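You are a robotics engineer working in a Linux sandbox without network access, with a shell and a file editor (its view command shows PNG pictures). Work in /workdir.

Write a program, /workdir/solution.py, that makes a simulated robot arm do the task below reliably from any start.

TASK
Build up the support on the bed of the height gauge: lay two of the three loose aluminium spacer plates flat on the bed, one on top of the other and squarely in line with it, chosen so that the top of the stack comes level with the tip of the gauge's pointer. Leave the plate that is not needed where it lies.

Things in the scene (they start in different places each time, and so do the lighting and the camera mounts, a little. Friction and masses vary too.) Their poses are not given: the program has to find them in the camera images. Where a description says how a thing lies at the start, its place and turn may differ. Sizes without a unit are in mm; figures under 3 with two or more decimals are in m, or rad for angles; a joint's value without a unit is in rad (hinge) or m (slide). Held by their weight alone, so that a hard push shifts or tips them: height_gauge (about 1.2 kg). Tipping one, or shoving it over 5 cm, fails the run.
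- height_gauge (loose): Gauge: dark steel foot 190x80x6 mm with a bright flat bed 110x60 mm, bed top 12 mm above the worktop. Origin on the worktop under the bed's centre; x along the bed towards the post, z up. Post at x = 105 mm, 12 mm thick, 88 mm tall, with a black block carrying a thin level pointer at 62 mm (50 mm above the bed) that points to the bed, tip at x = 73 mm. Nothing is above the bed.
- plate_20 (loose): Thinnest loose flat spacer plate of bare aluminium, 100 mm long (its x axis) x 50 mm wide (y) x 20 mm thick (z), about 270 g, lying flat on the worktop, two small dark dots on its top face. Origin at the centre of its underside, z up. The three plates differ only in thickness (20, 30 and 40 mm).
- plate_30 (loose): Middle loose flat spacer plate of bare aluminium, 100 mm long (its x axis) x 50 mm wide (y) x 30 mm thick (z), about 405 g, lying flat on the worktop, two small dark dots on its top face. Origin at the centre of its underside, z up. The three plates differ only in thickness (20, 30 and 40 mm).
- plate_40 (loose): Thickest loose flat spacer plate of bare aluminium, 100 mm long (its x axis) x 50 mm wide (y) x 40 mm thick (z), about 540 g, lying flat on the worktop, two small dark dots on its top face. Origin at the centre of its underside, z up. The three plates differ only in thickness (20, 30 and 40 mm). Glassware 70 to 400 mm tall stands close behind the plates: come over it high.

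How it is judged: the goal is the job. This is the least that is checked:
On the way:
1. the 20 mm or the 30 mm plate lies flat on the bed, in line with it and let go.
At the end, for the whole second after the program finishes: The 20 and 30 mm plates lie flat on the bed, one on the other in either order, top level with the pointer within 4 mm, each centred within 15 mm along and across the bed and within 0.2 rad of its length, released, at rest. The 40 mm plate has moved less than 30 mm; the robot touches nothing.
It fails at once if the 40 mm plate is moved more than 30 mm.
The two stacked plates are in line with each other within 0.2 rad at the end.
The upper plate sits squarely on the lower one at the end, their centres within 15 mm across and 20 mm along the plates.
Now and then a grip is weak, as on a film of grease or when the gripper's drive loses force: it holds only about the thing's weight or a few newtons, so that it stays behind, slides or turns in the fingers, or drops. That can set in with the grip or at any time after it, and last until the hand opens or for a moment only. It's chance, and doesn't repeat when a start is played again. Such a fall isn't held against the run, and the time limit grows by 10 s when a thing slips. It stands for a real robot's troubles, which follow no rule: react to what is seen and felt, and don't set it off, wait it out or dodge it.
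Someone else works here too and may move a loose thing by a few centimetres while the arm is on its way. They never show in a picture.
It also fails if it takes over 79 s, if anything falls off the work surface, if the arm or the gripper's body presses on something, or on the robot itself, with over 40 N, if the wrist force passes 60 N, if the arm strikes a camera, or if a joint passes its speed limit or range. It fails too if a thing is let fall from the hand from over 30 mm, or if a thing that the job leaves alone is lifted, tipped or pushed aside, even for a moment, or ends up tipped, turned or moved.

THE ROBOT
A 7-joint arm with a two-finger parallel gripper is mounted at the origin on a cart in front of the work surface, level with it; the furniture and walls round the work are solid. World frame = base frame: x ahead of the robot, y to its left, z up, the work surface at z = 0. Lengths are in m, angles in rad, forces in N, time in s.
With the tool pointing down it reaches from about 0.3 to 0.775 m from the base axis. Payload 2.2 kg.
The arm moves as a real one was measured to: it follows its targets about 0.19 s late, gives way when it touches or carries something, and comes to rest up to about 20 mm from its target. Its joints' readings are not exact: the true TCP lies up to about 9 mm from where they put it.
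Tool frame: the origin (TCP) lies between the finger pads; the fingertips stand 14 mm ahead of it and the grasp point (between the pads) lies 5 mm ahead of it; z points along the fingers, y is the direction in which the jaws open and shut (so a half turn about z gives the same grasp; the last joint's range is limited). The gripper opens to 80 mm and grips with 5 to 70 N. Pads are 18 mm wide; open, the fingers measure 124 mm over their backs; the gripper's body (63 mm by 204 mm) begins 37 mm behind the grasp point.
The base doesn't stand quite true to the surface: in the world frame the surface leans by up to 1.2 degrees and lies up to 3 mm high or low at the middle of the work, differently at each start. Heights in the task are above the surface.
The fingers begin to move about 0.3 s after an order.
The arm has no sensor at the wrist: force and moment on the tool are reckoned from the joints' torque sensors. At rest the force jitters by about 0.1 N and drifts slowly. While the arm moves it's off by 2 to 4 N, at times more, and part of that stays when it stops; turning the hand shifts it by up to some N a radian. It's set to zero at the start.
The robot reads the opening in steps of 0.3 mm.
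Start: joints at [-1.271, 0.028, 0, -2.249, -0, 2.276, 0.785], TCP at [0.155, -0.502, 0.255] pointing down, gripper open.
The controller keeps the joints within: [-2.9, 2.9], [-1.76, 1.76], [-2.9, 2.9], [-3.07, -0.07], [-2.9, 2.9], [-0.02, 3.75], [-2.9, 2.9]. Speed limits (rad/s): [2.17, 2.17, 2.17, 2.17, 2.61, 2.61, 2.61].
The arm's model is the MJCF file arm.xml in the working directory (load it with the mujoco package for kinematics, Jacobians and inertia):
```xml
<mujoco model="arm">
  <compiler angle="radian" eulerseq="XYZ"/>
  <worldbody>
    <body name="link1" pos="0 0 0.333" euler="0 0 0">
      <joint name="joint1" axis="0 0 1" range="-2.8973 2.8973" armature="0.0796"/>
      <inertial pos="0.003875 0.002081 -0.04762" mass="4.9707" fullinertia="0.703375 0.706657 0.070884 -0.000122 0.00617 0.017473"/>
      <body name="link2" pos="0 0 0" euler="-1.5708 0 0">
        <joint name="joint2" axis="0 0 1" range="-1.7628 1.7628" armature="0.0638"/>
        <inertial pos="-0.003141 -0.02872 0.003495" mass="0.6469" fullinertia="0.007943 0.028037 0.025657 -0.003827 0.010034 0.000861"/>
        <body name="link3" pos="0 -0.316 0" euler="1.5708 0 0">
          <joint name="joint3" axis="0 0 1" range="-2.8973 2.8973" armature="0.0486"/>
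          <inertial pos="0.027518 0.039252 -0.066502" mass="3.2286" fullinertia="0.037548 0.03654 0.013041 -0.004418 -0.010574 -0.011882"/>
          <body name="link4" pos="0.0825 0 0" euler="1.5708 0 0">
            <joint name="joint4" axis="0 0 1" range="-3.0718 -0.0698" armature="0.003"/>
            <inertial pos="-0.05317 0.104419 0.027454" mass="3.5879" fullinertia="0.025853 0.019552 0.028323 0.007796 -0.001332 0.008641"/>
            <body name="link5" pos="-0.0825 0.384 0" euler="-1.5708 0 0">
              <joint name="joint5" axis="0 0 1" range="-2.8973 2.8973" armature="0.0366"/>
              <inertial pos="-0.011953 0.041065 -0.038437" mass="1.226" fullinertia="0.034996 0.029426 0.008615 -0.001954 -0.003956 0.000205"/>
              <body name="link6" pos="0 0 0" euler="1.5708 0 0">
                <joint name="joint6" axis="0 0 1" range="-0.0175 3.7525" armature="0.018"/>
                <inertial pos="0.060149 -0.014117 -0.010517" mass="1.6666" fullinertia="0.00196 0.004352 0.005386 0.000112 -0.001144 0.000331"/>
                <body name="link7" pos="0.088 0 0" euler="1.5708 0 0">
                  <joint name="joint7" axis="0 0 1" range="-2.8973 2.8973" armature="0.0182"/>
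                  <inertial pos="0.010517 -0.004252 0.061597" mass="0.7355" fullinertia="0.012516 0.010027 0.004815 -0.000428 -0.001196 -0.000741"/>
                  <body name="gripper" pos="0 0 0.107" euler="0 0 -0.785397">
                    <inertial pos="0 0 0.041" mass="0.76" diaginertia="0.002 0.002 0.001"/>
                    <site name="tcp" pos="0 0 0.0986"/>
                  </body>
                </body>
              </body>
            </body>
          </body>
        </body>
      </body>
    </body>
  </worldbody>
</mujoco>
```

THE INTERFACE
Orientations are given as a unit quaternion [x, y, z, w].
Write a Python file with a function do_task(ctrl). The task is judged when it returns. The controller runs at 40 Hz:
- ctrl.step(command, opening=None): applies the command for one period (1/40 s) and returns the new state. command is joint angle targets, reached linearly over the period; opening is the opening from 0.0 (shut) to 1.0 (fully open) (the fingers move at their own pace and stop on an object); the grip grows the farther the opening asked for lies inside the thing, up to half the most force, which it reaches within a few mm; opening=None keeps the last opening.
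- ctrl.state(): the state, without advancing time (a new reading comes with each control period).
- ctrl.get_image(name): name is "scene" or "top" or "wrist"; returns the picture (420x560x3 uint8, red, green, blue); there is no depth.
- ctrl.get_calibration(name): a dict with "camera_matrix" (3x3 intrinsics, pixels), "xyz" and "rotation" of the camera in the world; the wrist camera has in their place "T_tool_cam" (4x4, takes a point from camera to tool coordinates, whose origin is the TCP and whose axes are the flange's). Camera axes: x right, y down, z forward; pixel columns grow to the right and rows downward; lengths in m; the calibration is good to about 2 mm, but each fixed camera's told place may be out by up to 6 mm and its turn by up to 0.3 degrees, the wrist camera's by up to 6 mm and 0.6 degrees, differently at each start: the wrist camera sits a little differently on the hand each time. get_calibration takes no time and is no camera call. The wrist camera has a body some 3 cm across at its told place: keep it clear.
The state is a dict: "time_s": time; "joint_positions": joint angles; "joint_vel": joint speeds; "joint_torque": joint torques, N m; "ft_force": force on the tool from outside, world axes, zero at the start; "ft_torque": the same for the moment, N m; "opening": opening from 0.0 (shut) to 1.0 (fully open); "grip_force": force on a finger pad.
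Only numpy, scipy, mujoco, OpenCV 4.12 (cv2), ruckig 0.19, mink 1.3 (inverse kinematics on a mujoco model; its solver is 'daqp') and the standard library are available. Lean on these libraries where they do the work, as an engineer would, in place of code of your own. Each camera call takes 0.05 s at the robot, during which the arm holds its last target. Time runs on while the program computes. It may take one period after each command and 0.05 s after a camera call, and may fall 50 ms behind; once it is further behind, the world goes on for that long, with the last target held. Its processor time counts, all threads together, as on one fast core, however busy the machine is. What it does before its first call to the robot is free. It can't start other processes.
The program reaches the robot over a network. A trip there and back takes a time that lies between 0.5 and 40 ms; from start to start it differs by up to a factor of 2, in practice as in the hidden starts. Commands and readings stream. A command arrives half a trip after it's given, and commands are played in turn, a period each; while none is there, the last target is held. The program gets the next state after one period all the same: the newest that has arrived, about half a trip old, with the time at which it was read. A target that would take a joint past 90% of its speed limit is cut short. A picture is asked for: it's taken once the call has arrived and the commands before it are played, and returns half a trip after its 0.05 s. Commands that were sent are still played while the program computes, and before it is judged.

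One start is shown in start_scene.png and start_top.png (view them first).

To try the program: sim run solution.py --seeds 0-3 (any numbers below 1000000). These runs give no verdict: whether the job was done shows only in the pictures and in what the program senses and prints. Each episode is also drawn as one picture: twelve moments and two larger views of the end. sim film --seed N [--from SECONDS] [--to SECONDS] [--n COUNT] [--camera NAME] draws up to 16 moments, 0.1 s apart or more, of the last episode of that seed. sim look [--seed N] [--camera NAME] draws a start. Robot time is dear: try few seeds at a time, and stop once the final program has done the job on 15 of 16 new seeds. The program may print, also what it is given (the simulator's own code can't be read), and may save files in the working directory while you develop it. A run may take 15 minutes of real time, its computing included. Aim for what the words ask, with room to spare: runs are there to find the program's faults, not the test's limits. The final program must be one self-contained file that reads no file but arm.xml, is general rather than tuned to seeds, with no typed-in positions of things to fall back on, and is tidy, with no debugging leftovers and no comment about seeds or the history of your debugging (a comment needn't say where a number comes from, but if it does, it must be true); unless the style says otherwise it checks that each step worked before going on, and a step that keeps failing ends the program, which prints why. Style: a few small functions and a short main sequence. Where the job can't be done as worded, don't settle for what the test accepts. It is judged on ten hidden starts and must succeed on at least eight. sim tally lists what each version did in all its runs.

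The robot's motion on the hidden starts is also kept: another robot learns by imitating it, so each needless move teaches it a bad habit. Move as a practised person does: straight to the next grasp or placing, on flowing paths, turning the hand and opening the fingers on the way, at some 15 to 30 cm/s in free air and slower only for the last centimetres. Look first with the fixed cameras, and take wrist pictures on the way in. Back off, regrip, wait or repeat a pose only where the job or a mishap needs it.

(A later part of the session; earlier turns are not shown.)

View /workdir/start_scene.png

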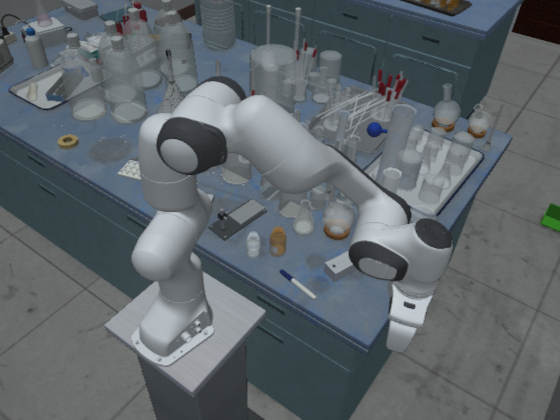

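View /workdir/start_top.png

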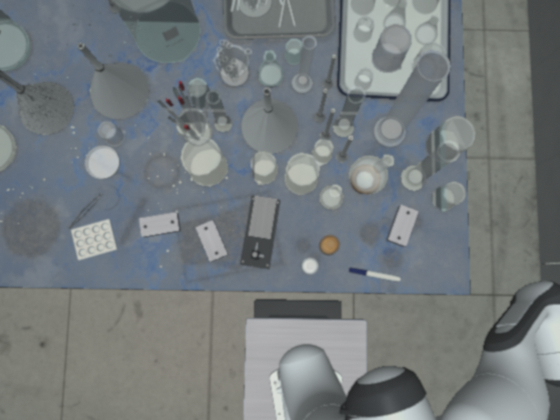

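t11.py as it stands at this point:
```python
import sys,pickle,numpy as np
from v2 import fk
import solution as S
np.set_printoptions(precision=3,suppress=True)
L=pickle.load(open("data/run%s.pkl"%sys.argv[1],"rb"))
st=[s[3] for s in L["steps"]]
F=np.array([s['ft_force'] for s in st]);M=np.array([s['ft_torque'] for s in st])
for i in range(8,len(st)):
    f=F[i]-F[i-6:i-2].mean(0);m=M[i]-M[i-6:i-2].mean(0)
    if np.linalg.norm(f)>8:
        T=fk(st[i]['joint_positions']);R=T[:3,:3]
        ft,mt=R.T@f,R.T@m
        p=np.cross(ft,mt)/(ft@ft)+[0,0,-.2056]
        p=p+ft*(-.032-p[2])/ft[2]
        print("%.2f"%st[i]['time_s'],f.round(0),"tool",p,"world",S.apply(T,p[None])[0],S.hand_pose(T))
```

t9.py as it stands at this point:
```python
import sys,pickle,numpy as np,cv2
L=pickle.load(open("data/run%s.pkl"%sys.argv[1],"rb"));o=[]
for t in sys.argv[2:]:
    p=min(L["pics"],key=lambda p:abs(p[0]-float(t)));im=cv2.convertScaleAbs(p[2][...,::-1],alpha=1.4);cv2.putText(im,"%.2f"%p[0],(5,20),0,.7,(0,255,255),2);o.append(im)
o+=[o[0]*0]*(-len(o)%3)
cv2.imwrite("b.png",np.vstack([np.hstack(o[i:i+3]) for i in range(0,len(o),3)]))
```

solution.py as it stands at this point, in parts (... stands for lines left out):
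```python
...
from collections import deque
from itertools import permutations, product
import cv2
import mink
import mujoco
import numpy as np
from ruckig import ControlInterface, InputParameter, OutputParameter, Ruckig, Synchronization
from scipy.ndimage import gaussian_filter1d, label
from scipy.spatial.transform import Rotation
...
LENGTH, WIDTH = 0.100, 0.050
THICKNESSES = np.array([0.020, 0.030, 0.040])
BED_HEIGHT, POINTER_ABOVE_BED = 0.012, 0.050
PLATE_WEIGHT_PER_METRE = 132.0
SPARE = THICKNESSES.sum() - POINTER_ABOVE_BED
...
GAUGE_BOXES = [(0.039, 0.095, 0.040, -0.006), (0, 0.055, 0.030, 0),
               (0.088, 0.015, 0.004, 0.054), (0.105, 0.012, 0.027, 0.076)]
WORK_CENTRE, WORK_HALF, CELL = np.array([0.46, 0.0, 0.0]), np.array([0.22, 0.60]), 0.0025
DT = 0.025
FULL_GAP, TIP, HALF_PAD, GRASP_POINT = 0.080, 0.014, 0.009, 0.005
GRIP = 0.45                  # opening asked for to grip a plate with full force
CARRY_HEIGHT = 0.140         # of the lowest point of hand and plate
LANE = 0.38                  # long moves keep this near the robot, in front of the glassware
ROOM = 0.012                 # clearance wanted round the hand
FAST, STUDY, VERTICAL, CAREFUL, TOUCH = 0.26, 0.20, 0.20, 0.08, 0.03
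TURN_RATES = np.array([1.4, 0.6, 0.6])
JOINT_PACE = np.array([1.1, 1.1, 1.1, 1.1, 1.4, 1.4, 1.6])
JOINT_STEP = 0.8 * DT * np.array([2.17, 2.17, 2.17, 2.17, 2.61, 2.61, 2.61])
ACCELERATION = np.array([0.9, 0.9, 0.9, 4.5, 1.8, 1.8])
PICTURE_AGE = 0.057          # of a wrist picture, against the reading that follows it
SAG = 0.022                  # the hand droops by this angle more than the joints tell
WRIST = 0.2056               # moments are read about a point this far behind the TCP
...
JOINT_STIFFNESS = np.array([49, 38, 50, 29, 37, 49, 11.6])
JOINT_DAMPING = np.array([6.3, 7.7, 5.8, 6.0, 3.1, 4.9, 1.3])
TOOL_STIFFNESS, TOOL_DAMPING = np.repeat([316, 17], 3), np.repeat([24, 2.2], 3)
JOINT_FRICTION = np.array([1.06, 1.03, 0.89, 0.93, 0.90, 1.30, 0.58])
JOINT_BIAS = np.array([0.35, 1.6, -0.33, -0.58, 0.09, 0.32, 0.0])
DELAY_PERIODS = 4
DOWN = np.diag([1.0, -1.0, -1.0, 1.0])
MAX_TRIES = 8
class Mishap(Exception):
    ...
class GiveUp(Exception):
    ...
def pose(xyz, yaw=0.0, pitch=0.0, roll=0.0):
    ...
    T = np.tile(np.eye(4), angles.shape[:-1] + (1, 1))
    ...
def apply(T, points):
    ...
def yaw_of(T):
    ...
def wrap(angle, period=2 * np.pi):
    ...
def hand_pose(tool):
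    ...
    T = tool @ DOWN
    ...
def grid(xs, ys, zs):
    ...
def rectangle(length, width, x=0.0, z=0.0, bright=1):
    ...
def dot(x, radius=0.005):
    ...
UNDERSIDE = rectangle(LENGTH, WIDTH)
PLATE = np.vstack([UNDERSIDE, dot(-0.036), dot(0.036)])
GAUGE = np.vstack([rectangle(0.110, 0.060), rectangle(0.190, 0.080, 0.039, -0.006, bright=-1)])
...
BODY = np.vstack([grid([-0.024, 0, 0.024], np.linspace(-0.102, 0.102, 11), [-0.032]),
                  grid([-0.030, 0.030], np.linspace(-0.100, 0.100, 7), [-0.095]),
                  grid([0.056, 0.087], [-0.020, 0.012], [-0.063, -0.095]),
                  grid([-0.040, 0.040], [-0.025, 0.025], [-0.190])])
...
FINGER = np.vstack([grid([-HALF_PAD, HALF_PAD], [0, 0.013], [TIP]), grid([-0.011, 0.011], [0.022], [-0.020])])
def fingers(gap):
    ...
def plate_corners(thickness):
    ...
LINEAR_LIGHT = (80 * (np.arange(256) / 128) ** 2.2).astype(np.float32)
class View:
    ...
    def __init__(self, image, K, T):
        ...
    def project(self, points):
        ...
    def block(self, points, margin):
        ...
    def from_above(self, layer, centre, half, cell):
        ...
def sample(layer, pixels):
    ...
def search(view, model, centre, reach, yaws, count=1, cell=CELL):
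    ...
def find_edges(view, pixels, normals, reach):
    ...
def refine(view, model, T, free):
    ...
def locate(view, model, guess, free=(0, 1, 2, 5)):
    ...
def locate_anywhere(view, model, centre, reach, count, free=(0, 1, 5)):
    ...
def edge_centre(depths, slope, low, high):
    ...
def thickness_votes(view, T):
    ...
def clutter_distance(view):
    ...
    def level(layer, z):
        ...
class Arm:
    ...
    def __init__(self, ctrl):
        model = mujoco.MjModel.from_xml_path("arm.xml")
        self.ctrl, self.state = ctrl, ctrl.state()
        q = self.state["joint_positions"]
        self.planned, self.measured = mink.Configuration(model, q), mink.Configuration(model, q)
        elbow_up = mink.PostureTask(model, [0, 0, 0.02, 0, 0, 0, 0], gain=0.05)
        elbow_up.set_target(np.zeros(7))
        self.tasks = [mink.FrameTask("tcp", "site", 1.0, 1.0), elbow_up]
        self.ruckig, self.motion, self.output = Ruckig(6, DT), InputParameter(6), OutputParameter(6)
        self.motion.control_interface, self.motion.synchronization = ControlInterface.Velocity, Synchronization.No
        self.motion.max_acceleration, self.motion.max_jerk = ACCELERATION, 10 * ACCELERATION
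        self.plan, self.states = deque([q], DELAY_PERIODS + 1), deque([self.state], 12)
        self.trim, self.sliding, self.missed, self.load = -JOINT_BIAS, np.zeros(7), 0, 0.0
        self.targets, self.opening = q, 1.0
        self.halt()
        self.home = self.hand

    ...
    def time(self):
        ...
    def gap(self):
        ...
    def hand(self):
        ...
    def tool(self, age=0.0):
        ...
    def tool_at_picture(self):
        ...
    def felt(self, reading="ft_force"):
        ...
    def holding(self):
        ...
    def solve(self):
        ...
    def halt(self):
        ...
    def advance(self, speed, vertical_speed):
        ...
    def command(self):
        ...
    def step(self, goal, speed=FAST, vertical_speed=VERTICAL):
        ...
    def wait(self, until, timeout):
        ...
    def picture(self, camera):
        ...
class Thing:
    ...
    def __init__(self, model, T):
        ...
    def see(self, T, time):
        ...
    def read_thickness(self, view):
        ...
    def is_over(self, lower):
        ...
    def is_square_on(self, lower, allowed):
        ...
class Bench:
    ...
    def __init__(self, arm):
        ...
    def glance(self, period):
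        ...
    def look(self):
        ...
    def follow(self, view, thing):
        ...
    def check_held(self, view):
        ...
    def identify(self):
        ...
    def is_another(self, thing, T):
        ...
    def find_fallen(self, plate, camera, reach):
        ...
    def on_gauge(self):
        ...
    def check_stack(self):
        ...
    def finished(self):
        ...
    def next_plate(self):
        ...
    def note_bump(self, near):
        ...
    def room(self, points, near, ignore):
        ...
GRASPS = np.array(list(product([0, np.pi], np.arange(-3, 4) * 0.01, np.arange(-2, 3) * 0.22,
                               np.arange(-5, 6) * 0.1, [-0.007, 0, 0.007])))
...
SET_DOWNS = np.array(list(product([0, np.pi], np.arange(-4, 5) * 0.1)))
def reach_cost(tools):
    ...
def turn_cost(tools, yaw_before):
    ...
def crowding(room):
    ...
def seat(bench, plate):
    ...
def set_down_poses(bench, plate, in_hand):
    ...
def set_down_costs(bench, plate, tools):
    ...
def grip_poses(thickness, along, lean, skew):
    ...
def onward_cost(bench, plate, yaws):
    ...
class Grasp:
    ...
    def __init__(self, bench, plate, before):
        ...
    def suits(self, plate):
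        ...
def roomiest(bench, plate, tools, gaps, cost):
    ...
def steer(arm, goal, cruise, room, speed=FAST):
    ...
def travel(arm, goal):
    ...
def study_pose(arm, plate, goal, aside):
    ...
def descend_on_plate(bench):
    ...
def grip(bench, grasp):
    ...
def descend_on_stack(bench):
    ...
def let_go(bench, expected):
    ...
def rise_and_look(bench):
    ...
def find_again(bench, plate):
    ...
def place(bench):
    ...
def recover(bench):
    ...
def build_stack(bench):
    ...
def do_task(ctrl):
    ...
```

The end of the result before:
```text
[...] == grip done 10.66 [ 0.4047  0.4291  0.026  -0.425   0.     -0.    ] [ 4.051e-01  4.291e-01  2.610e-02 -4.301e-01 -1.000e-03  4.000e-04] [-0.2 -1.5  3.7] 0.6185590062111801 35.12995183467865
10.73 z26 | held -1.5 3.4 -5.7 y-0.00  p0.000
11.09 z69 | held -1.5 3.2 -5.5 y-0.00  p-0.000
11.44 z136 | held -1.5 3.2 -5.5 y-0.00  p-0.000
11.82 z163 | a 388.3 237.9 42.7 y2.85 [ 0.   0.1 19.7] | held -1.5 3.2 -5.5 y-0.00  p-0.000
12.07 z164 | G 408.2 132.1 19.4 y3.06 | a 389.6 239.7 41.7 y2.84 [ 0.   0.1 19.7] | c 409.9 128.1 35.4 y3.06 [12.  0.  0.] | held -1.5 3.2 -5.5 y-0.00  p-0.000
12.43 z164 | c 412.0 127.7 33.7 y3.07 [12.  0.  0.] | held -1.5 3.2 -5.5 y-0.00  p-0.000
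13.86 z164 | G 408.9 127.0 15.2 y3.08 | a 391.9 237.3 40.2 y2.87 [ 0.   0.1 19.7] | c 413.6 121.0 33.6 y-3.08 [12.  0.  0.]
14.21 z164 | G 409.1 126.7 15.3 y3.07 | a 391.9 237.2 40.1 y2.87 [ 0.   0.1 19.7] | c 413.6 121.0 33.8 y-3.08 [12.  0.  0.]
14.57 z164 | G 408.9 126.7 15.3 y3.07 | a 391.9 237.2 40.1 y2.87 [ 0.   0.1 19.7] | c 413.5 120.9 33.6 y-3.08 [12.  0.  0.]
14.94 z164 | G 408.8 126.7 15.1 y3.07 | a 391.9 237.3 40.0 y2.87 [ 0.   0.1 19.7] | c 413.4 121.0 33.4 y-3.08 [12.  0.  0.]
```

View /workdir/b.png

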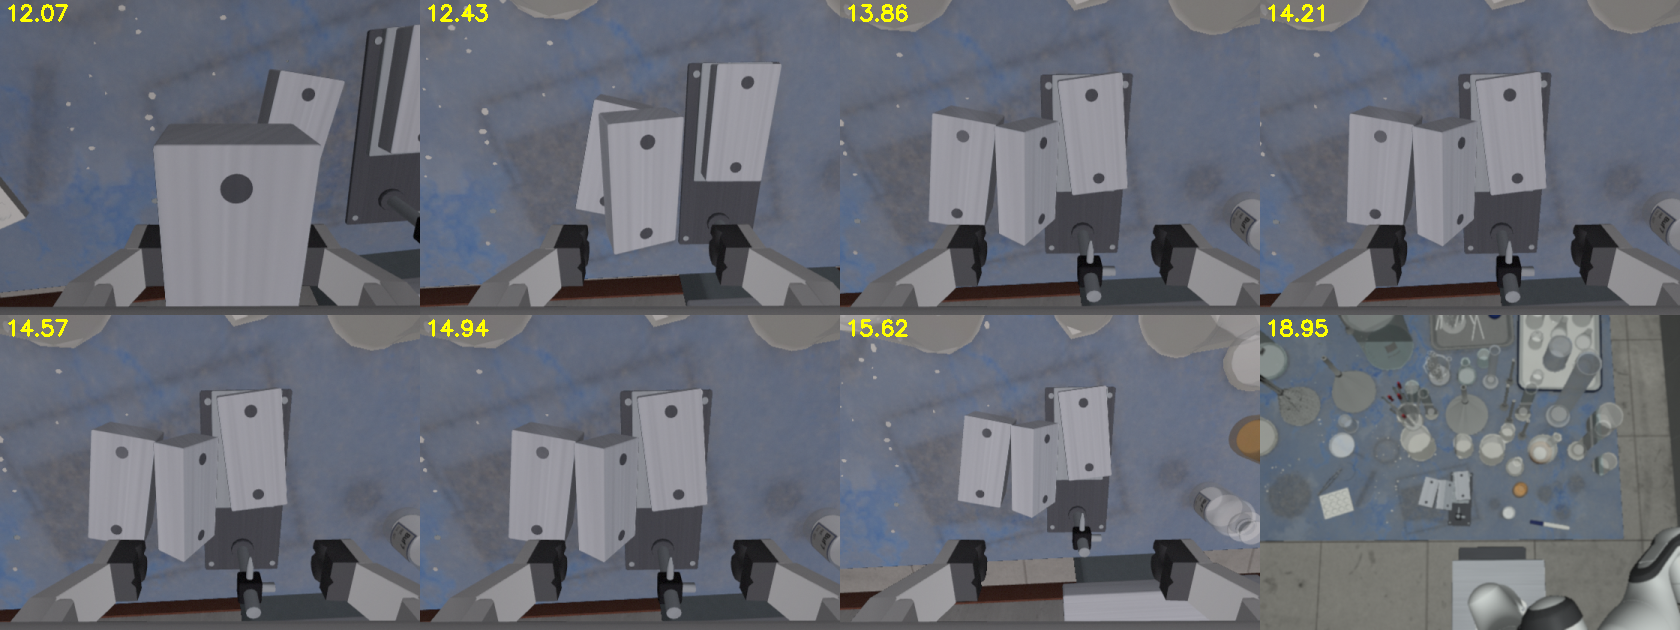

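```bash
cd /workdir && cat > t15.py <<'E'
import pickle,numpy as np,mink,mujoco,solution as S
np.set_printoptions(precision=2,suppress=True)
m=mujoco.MjModel.from_xml_path("arm.xml")
for k in (258567,289868,252629,268108,250840):
    L=pickle.load(open("data/run%d.pkl"%k,"rb"));t=np.array([s[0] for s in L["steps"]]);H=np.array([s[1] for s in L["steps"]])
    H=np.array([np.interp(np.arange(t[0],t[-1],.025),t,h) for h in H.T]).T
    for c,g in((.02,.05),(.04,.05),(.06,.04),(.1,.03)):
        cf=mink.Configuration(m,L["steps"][0][2]);p=mink.PostureTask(m,[0,0,c,0,0,0,0],gain=g);p.set_target(np.zeros(7));f=mink.FrameTask("tcp","site",1.,1.);Q=[]
        for h in H:
            f.set_target(mink.SE3.from_matrix(S.pose(h[:3],*h[3:])@S.DOWN));cf.integrate_inplace(mink.solve_ik(cf,[f,p],.025,"daqp",4e-4),.025);Q.append(cf.q)
        Q=np.array(Q);print(k,c,"q3 %.2f q5 %.2f"%(abs(Q[:,2]).max(),abs(Q[:,4]).max()),abs(Q[8:]-Q[:-8]).max(0)/.2,abs(np.diff(Q,axis=0)).sum().round(1))
E
python t15.py
```

```text
258567 0.02 q3 0.30 q5 0.15 [0.64 0.63 0.24 0.7  0.23 0.56 1.64] 22.9
258567 0.04 q3 0.10 q5 0.06 [0.73 0.63 0.1  0.7  0.08 0.56 1.64] 21.4
258567 0.06 q3 0.06 q5 0.03 [0.76 0.63 0.06 0.7  0.04 0.56 1.64] 21.0
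258567 0.1 q3 0.02 q5 0.01 [0.79 0.63 0.02 0.7  0.03 0.56 1.64] 20.8
289868 0.02 q3 0.72 q5 1.79 [0.82 0.66 0.87 1.   1.44 0.86 1.9 ] 40.7
289868 0.04 q3 0.41 q5 1.79 [0.75 0.66 0.66 0.99 1.59 0.85 2.35] 39.3
289868 0.06 q3 0.24 q5 1.79 [0.77 0.66 0.49 0.99 2.03 0.85 2.69] 38.5
289868 0.1 q3 0.11 q5 1.79 [0.79 0.66 0.27 0.99 2.56 0.85 3.1 ] 38.0
252629 0.02 q3 0.45 q5 0.42 [0.73 0.92 0.63 1.54 0.68 1.3  2.01] 45.0
252629 0.04 q3 0.19 q5 0.40 [0.83 0.92 0.34 1.54 0.94 1.32 2.26] 41.7
252629 0.06 q3 0.11 q5 0.44 [0.84 0.92 0.2  1.54 1.09 1.32 2.35] 41.0
252629 0.1 q3 0.05 q5 0.48 [0.85 0.92 0.09 1.55 1.21 1.33 2.43] 40.5
268108 0.02 q3 0.30 q5 0.67 [0.61 0.71 0.25 0.95 1.34 0.98 2.71] 23.1
268108 0.04 q3 0.25 q5 0.68 [0.71 0.71 0.65 0.95 1.22 0.97 2.62] 25.0
268108 0.06 q3 0.17 q5 1.26 [0.73 0.71 0.44 0.95 1.94 0.96 2.59] 27.1
268108 0.1 q3 0.14 q5 1.33 [0.75 0.72 0.38 0.95 2.24 0.96 2.61] 26.9
250840 0.02 q3 0.20 q5 0.82 [0.63 0.62 0.32 0.68 0.82 0.55 1.47] 18.1
250840 0.04 q3 0.07 q5 0.91 [0.67 0.62 0.18 0.68 0.86 0.53 1.47] 17.3
250840 0.06 q3 0.04 q5 0.93 [0.67 0.62 0.1  0.68 0.86 0.53 1.47] 17.1
250840 0.1 q3 0.02 q5 0.94 [0.68 0.62 0.05 0.68 0.89 0.53 1.47] 17.0
```

```bash
cd /workdir && sed -i 's/\[0, 0, 0.02, 0, 0, 0, 0\]/[0, 0, 0.035, 0, 0, 0, 0]/' solution.py && (cat solution.py dev_tail.py; echo "NTH,AFTER,OPEN,LONG=1,0.9,.66,.4"; cat inj.py) > dev2.py; sim run dev2.py --seeds 37-39 | grep -v -e printed: 
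```

```text
seed 37: stopped at 11.50 s: the force at the wrist passed 60 N (11.5 s, 0.37 s of it while the program computed)
  peaks (forces smoothed over 0.04 s; joint_speed as a share of its limit): {'wrist_N': 67.17, 'joint_speed': 0.71}
      0.1 grasp a t30 [ 0.    -0.02   0.    -0.2   -0.007] room 2 cpu 88
      0.4 grasp a t30 [ 0.    -0.02   0.    -0.2   -0.007] room 2 cpu 92
      0.7 grasp a t30 [ 0.    -0.02   0.    -0.2   -0.007] room 2 cpu 40
      1.3 grasp a t30 [ 0.    -0.02   0.    -0.2   -0.007] room 2 cpu 56
    At 7.1 s the plate slipped from the fingers.
      9.9 grasp a t30 [ 0.    -0.03   0.     0.     0.007] room -16 cpu 80
    At 11.5 s the hand bumped into something on its way to a plate.
      final: [] [[0.0, 14.3, 0.0], [0.0, 0.0, 0.0], [11.8, 0.2, 0.0]]
      log 278369
seed 38: ran (21.13 s, 0.19 s of it while the program computed)
  peaks (forces smoothed over 0.04 s; joint_speed as a share of its limit): {'wrist_N': 25.68, 'joint_speed': 0.72}; upsets: ['plate_20 was moved 34 mm at 10.7 s']
      0.1 grasp b t30 [0. 0. 0. 0. 0.] room 13 cpu 32
      0.3 grasp b t30 [0. 0. 0. 0. 0.] room 15 cpu 40
    At 5.8 s the plate slipped from the fingers.
      7.0 grasp b t30 [0. 0. 0. 0. 0.] room 14 cpu 76
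      13.2 grasp c t20 [3.142 0.    0.    0.    0.   ] room 13 cpu 60
    Done: both plates lie squarely on the bed.
      final: ['30: -3.3 0.6 29.8 y0.00', '20: -5.5 -1.4 41.8 y0.00'] [[0.0, 0.0, 0.0], [0.0, 11.9, 0.0], [7.9, 0.4, 0.0]]
      log 236268
seed 39: ran (21.52 s, 0.28 s of it while the program computed)
  peaks (forces smoothed over 0.04 s; joint_speed as a share of its limit): {'wrist_N': 19.97, 'joint_speed': 0.75}
      0.1 grasp c t30 [ 3.142 -0.03  -0.22   0.4    0.   ] room 7 cpu 36
      1.2 grasp c t30 [ 3.142 -0.03  -0.22   0.4    0.   ] room 5 cpu 44
    At 8.7 s the plate is not seen to lie squarely on the stack.
      8.7 grasp c t30 [ 3.142 -0.01   0.     0.     0.   ] room 9 cpu 40
      13.2 grasp b t20 [ 0.    -0.01   0.    -0.1   -0.007] room 5 cpu 56
    Done: both plates lie squarely on the bed.
      final: ['20: -5.2 -2.4 48.0 y-0.02', '30: -3.0 -1.8 29.7 y-0.01'] [[0.0, 0.0, 18.9], [0.0, 0.0, 0.0], [0.0, 7.4, 0.0]]
      log 239395
seed 37 drawn, picture: /workdir/pics/film_61_37.png
seed 38 drawn, picture: /workdir/pics/film_61_38.png
seed 39 drawn, picture: /workdir/pics/film_61_39.png
3 run
```

```bash
cd /workdir && tail -22 data/run278369.txt | cut -c1-200; python t11.py 278369 | tail -8; python pl.py 278369 5 12; head -28 data/run239395.txt | cut -c1-200
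```

View /workdir/b.png

View /workdir/a.png

```text
2.35 z171 | a 425.2 -190.4 29.5 y1.39 [ 0.  14.3  0. ]
2.73 z159 | a 424.6 -191.6 31.2 y1.38 [ 0.  14.3  0. ]
3.08 z154 | a 424.3 -192.0 31.7 y1.39 [ 0.  14.3  0. ]
3.44 z119 | a 424.5 -190.9 32.1 y1.40 [ 0.  14.3  0. ]
3.82 z89 | a 424.3 -190.9 33.4 y1.40 [ 0.  14.3  0. ]
== descend_on_plate done 4.67 [ 0.4143 -0.208   0.0315  1.1973  0.      0.    ] [ 4.1460e-01 -2.0820e-01  3.3400e-02  1.1996e+00  1.0000e-04  0.0000e+00] [ 6.7 -4.3  0.5] 0.9999503105590062 0.0
== grip done 5.32 [ 0.4143 -0.208   0.0264  1.1973  0.      0.    ] [ 0.4147 -0.2093  0.0267  1.1959  0.0012 -0.0014] [ 6.1 -4.9  1.5] 0.634583850931677 33.750628816269455
5.40 z26 | held 22.8 -3.8 -4.6 y-0.10  p-0.000
5.78 z74 | held 23.0 -3.9 -3.8 y-0.10  p-0.000
6.15 z144 | held 23.0 -3.9 -3.8 y-0.10  p-0.000
6.53 z164 | held 23.0 -3.8 -3.6 y-0.10  p-0.000
6.88 z166 | held 23.0 -3.8 -3.6 y-0.10  p-0.000
8.22 z169 | c 402.8 185.3 13.6 y1.32 [3.9 0.  0. ]
8.57 z169 | c 402.8 185.5 13.2 y1.32 [3.9 0.  0. ]
8.95 z169 | c 402.7 185.5 13.3 y1.32 [3.9 0.  0. ]
9.30 z169 | c 402.8 185.5 13.1 y1.32 [3.9 0.  0. ]
== rise_and_look done 9.93 [ 3.849e-01 -2.050e-02  2.374e-01  4.183e-01 -1.000e-04 -1.000e-04] [ 0.3846 -0.0212  0.2394  0.4197 -0.003  -0.003 ] [ 3.8 -5.7 -1. ] 0.9005962732919254 0.0
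== recover done 9.93 [ 3.849e-01 -2.050e-02  2.374e-01  4.183e-01 -1.000e-04 -1.000e-04] [ 0.3846 -0.0212  0.2394  0.4197 -0.003  -0.003 ] [ 3.8 -5.7 -1. ] 0.9005962732919254 0.0
10.15 z238 | a 422.9 -88.3 30.7 y1.85 [ 0.  14.3  0. ] | c 403.1 185.1 12.2 y1.32 [7.9 0.2 0. ]
10.53 z191 | a 422.1 -88.0 32.3 y1.84 [ 0.  14.3  0. ] | c 404.4 185.8 13.6 y1.31 [11.8  0.2  0. ]
10.91 z156 | a 423.8 -88.7 30.6 y1.85 [ 0.  14.3  0. ]
11.28 z149 | a 424.2 -88.9 30.2 y1.84 [ 0.  14.3  0. ]
11.48 [-54.  35.  96.] tool [ 0.04   0.033 -0.032] world [ 0.447 -0.043  0.16 ] [ 0.424 -0.089  0.129  1.79  -0.001  0.005]
0.38 z251
0.73 z251
0.93 z241
1.17 z223 | c 437.5 -239.8 30.2 y2.25 [0.  3.7 0. ]
1.39 z205 | c 437.4 -238.2 30.0 y2.26 [0.  7.4 0. ]
1.75 z168 | c 439.3 -235.5 29.1 y2.26 [0.  7.4 0. ]
2.12 z142 | c 438.5 -233.9 30.0 y2.26 [0.  7.4 0. ]
2.50 z96 | c 439.4 -232.5 30.4 y2.26 [0.  7.4 0. ]
== descend_on_plate done 3.40 [ 0.4195 -0.2086  0.0344 -0.4695 -0.2024 -0.0869] [ 0.4201 -0.2088  0.0362 -0.4691 -0.2025 -0.0877] [-0.2  0.6 -0.3] 0.9999503105590062 0.0
== grip done 3.98 [ 0.4195 -0.2086  0.0294 -0.4695 -0.2024 -0.0869] [ 0.4206 -0.2077  0.03   -0.4683 -0.2053 -0.0834] [-2.2 -0.   0.6] 0.7339378881987577 28.846841980230238
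4.06 z29 | held 27.5 14.2 7.6 y0.38  p0.220
4.43 z77 | held 26.9 11.9 10.8 y0.34  p0.396
4.81 z147 | held 27.3 12.0 10.4 y0.34  p0.396
5.19 z167 | held 27.2 12.0 10.5 y0.34  p0.396
5.57 z168 | held 26.1 11.7 11.0 y0.33  p0.352
5.95 z170 | G 412.1 238.6 20.5 y3.05 | a 434.7 124.9 46.2 y-0.08 [0. 0. 0.] | held 26.1 11.7 11.1 y0.33  p0.352
6.33 z171 | G 409.9 238.2 20.0 y3.03 | held 26.1 11.7 11.1 y0.33  p0.352
6.70 z153 | a 431.2 124.5 42.8 y-0.08 [0. 0. 0.] | held 26.1 11.7 11.1 y0.33  p0.352
7.07 z104 | a 430.1 125.5 43.4 y-0.08 [0. 0. 0.] | held 26.1 11.7 11.1 y0.33  p0.352
== descend_on_stack done 7.74 [ 0.3802  0.2456  0.0591  0.2346 -0.3533 -0.0799] [ 0.3802  0.2456  0.0591  0.2346 -0.3533 -0.0799] [-3.1  0.6  2.4] 0.6185590062111801 34.833622804471815
8.74 z124 | a 429.8 125.8 42.7 y-0.08 [0. 0. 0.] | c 414.9 249.4 46.5 y-2.96 [0.  7.4 0. ]
== rise_and_look done 8.74 [ 0.3802  0.2456  0.1237  0.2346 -0.3533 -0.0799] [ 0.3789  0.2477  0.1217  0.2371 -0.3562 -0.0726] [-2.7  0.6 -1.9] 0.9005962732919254 0.0
9.09 z152 | G 407.9 240.5 18.2 y3.04 | a 431.4 124.1 41.3 y-0.08 [0.  0.  3.5] | b 539.6 432.7 37.1 y0.32 [0. 0. 0.] | c 415.5 249.7 48.1 y-2.95 [0.  7.4 0. ]
9.45 z141 | G 410.9 239.3 19.0 y3.03 | a 433.3 123.1 43.1 y-0.10 [0.  0.  7.2] | c 418.3 248.5 48.6 y-2.96 [0.  7.4 0. ]
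9.80 z90 | G 411.7 238.3 18.1 y3.03 | a 434.7 126.2 48.8 y-0.10 [0.  0.  7.2] | c 418.9 247.8 48.9 y-2.96 [0.  7.4 0. ]
== descend_on_plate done 10.30 [ 4.090e-01  2.461e-01  4.650e-02  1.795e-01 -2.000e-04  0.000e+00] [4.078e-01 2.465e-01 4.700e-02 1.824e-01 2.400e-03 3.000e-04] [-1.2  0.4  0.4] 0.9005962732919254 0.0
== grip done 10.88 [ 0.4091  0.246   0.042   0.1795 -0.      0.    ] [ 4.091e-01  2.458e-01  4.220e-02  1.758e-01  2.000e-04 -4.000e-04] [-1.4  0.8  1.5] 0.6185590062111801 34.996644258499146
10.95 z42 | held 10.7 3.6 -7.1 y-0.01  p-0.000
```

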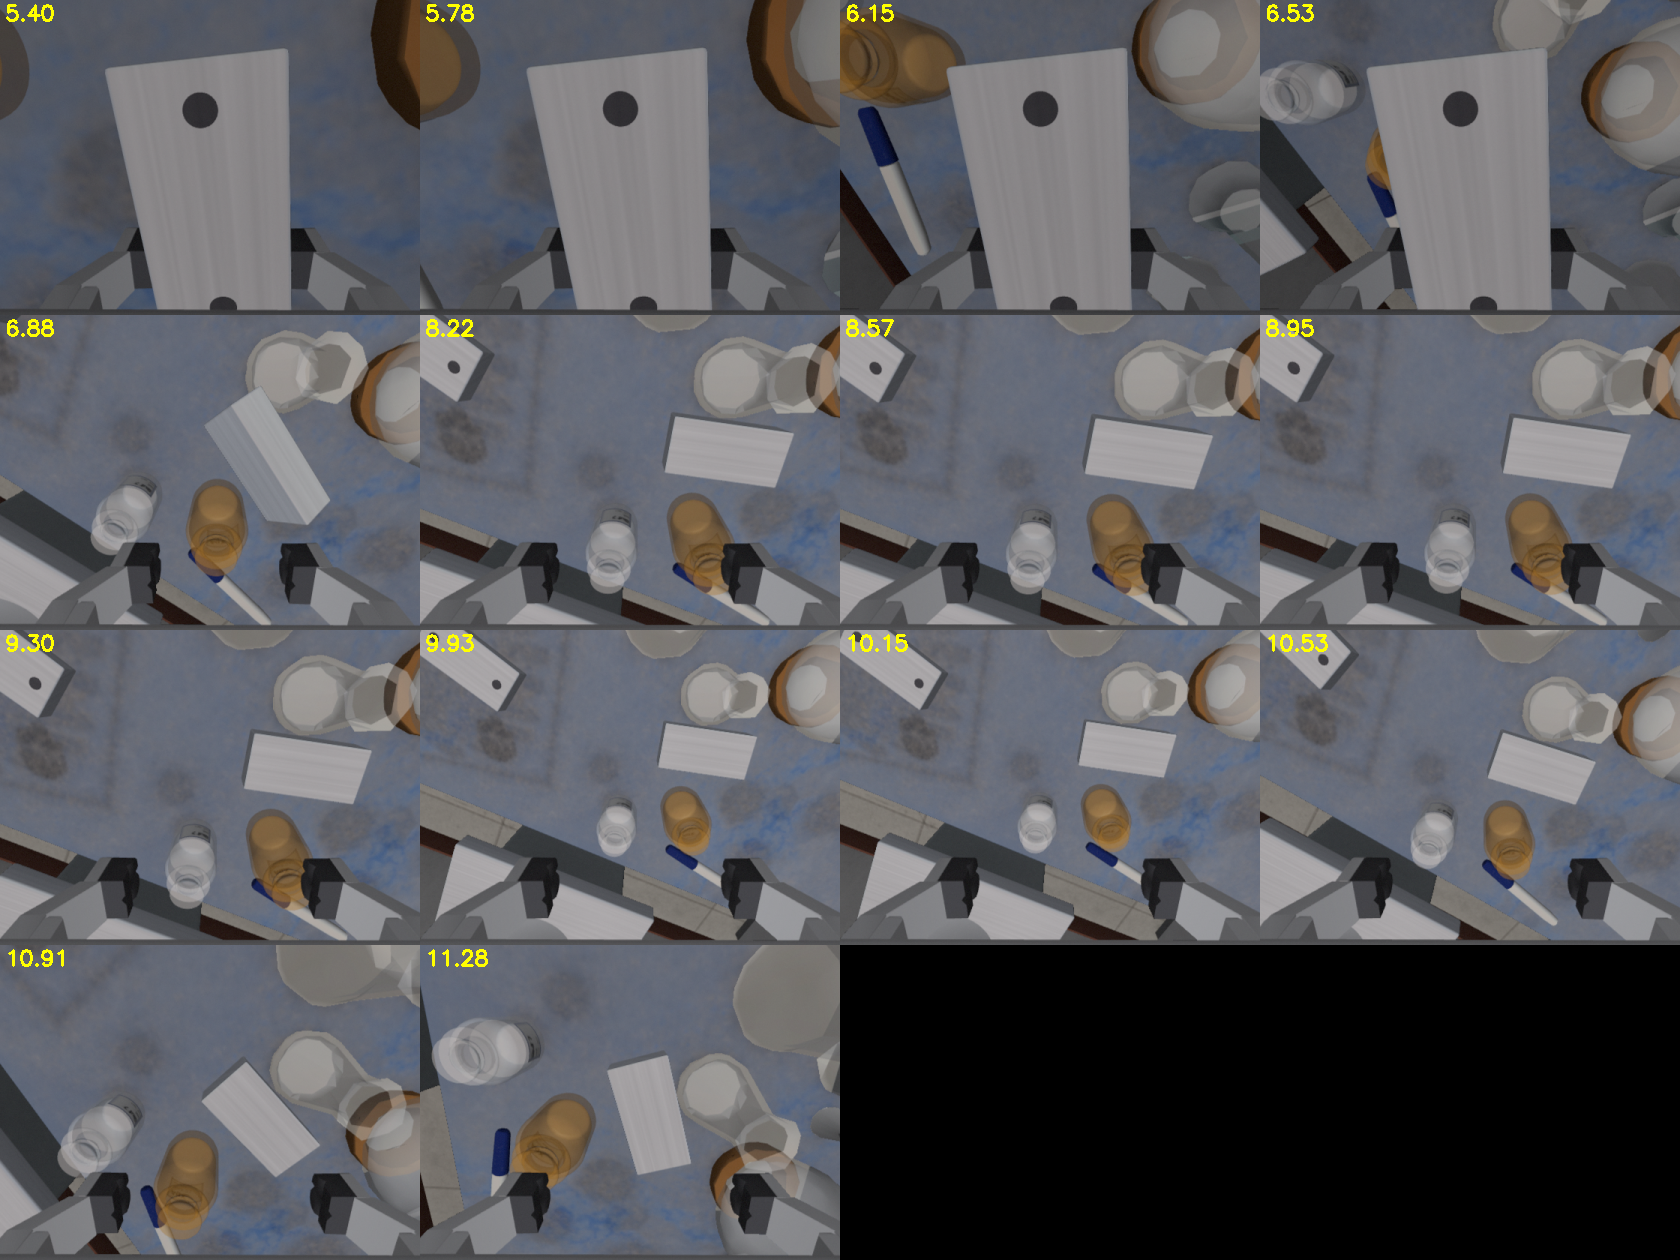

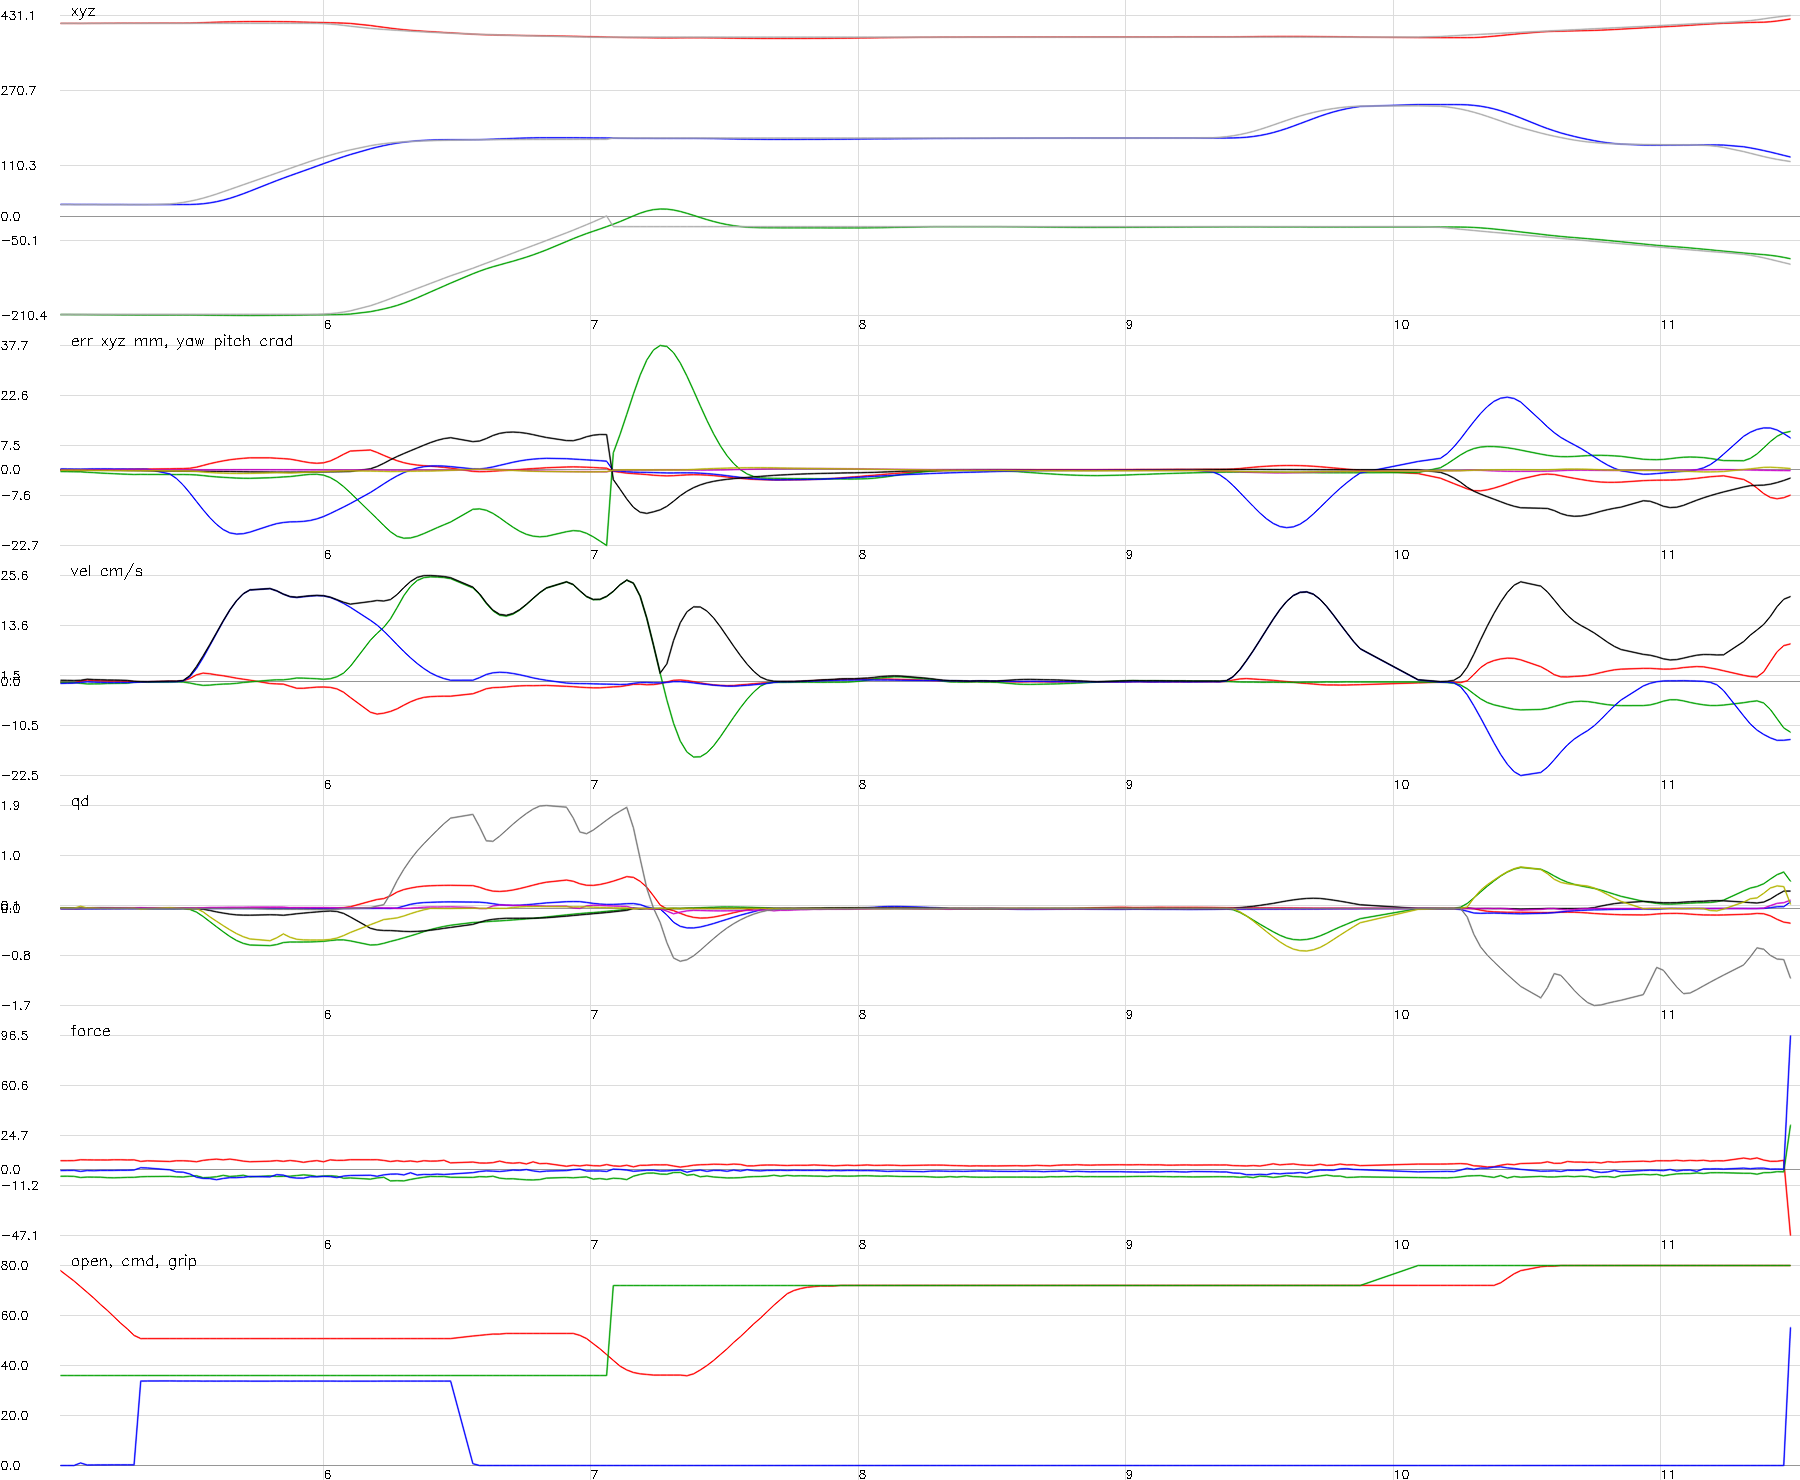

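```bash
cd /workdir && python t9.py 239395 4.06 4.43 5.19 5.57 5.95 7.07
```

View /workdir/b.png

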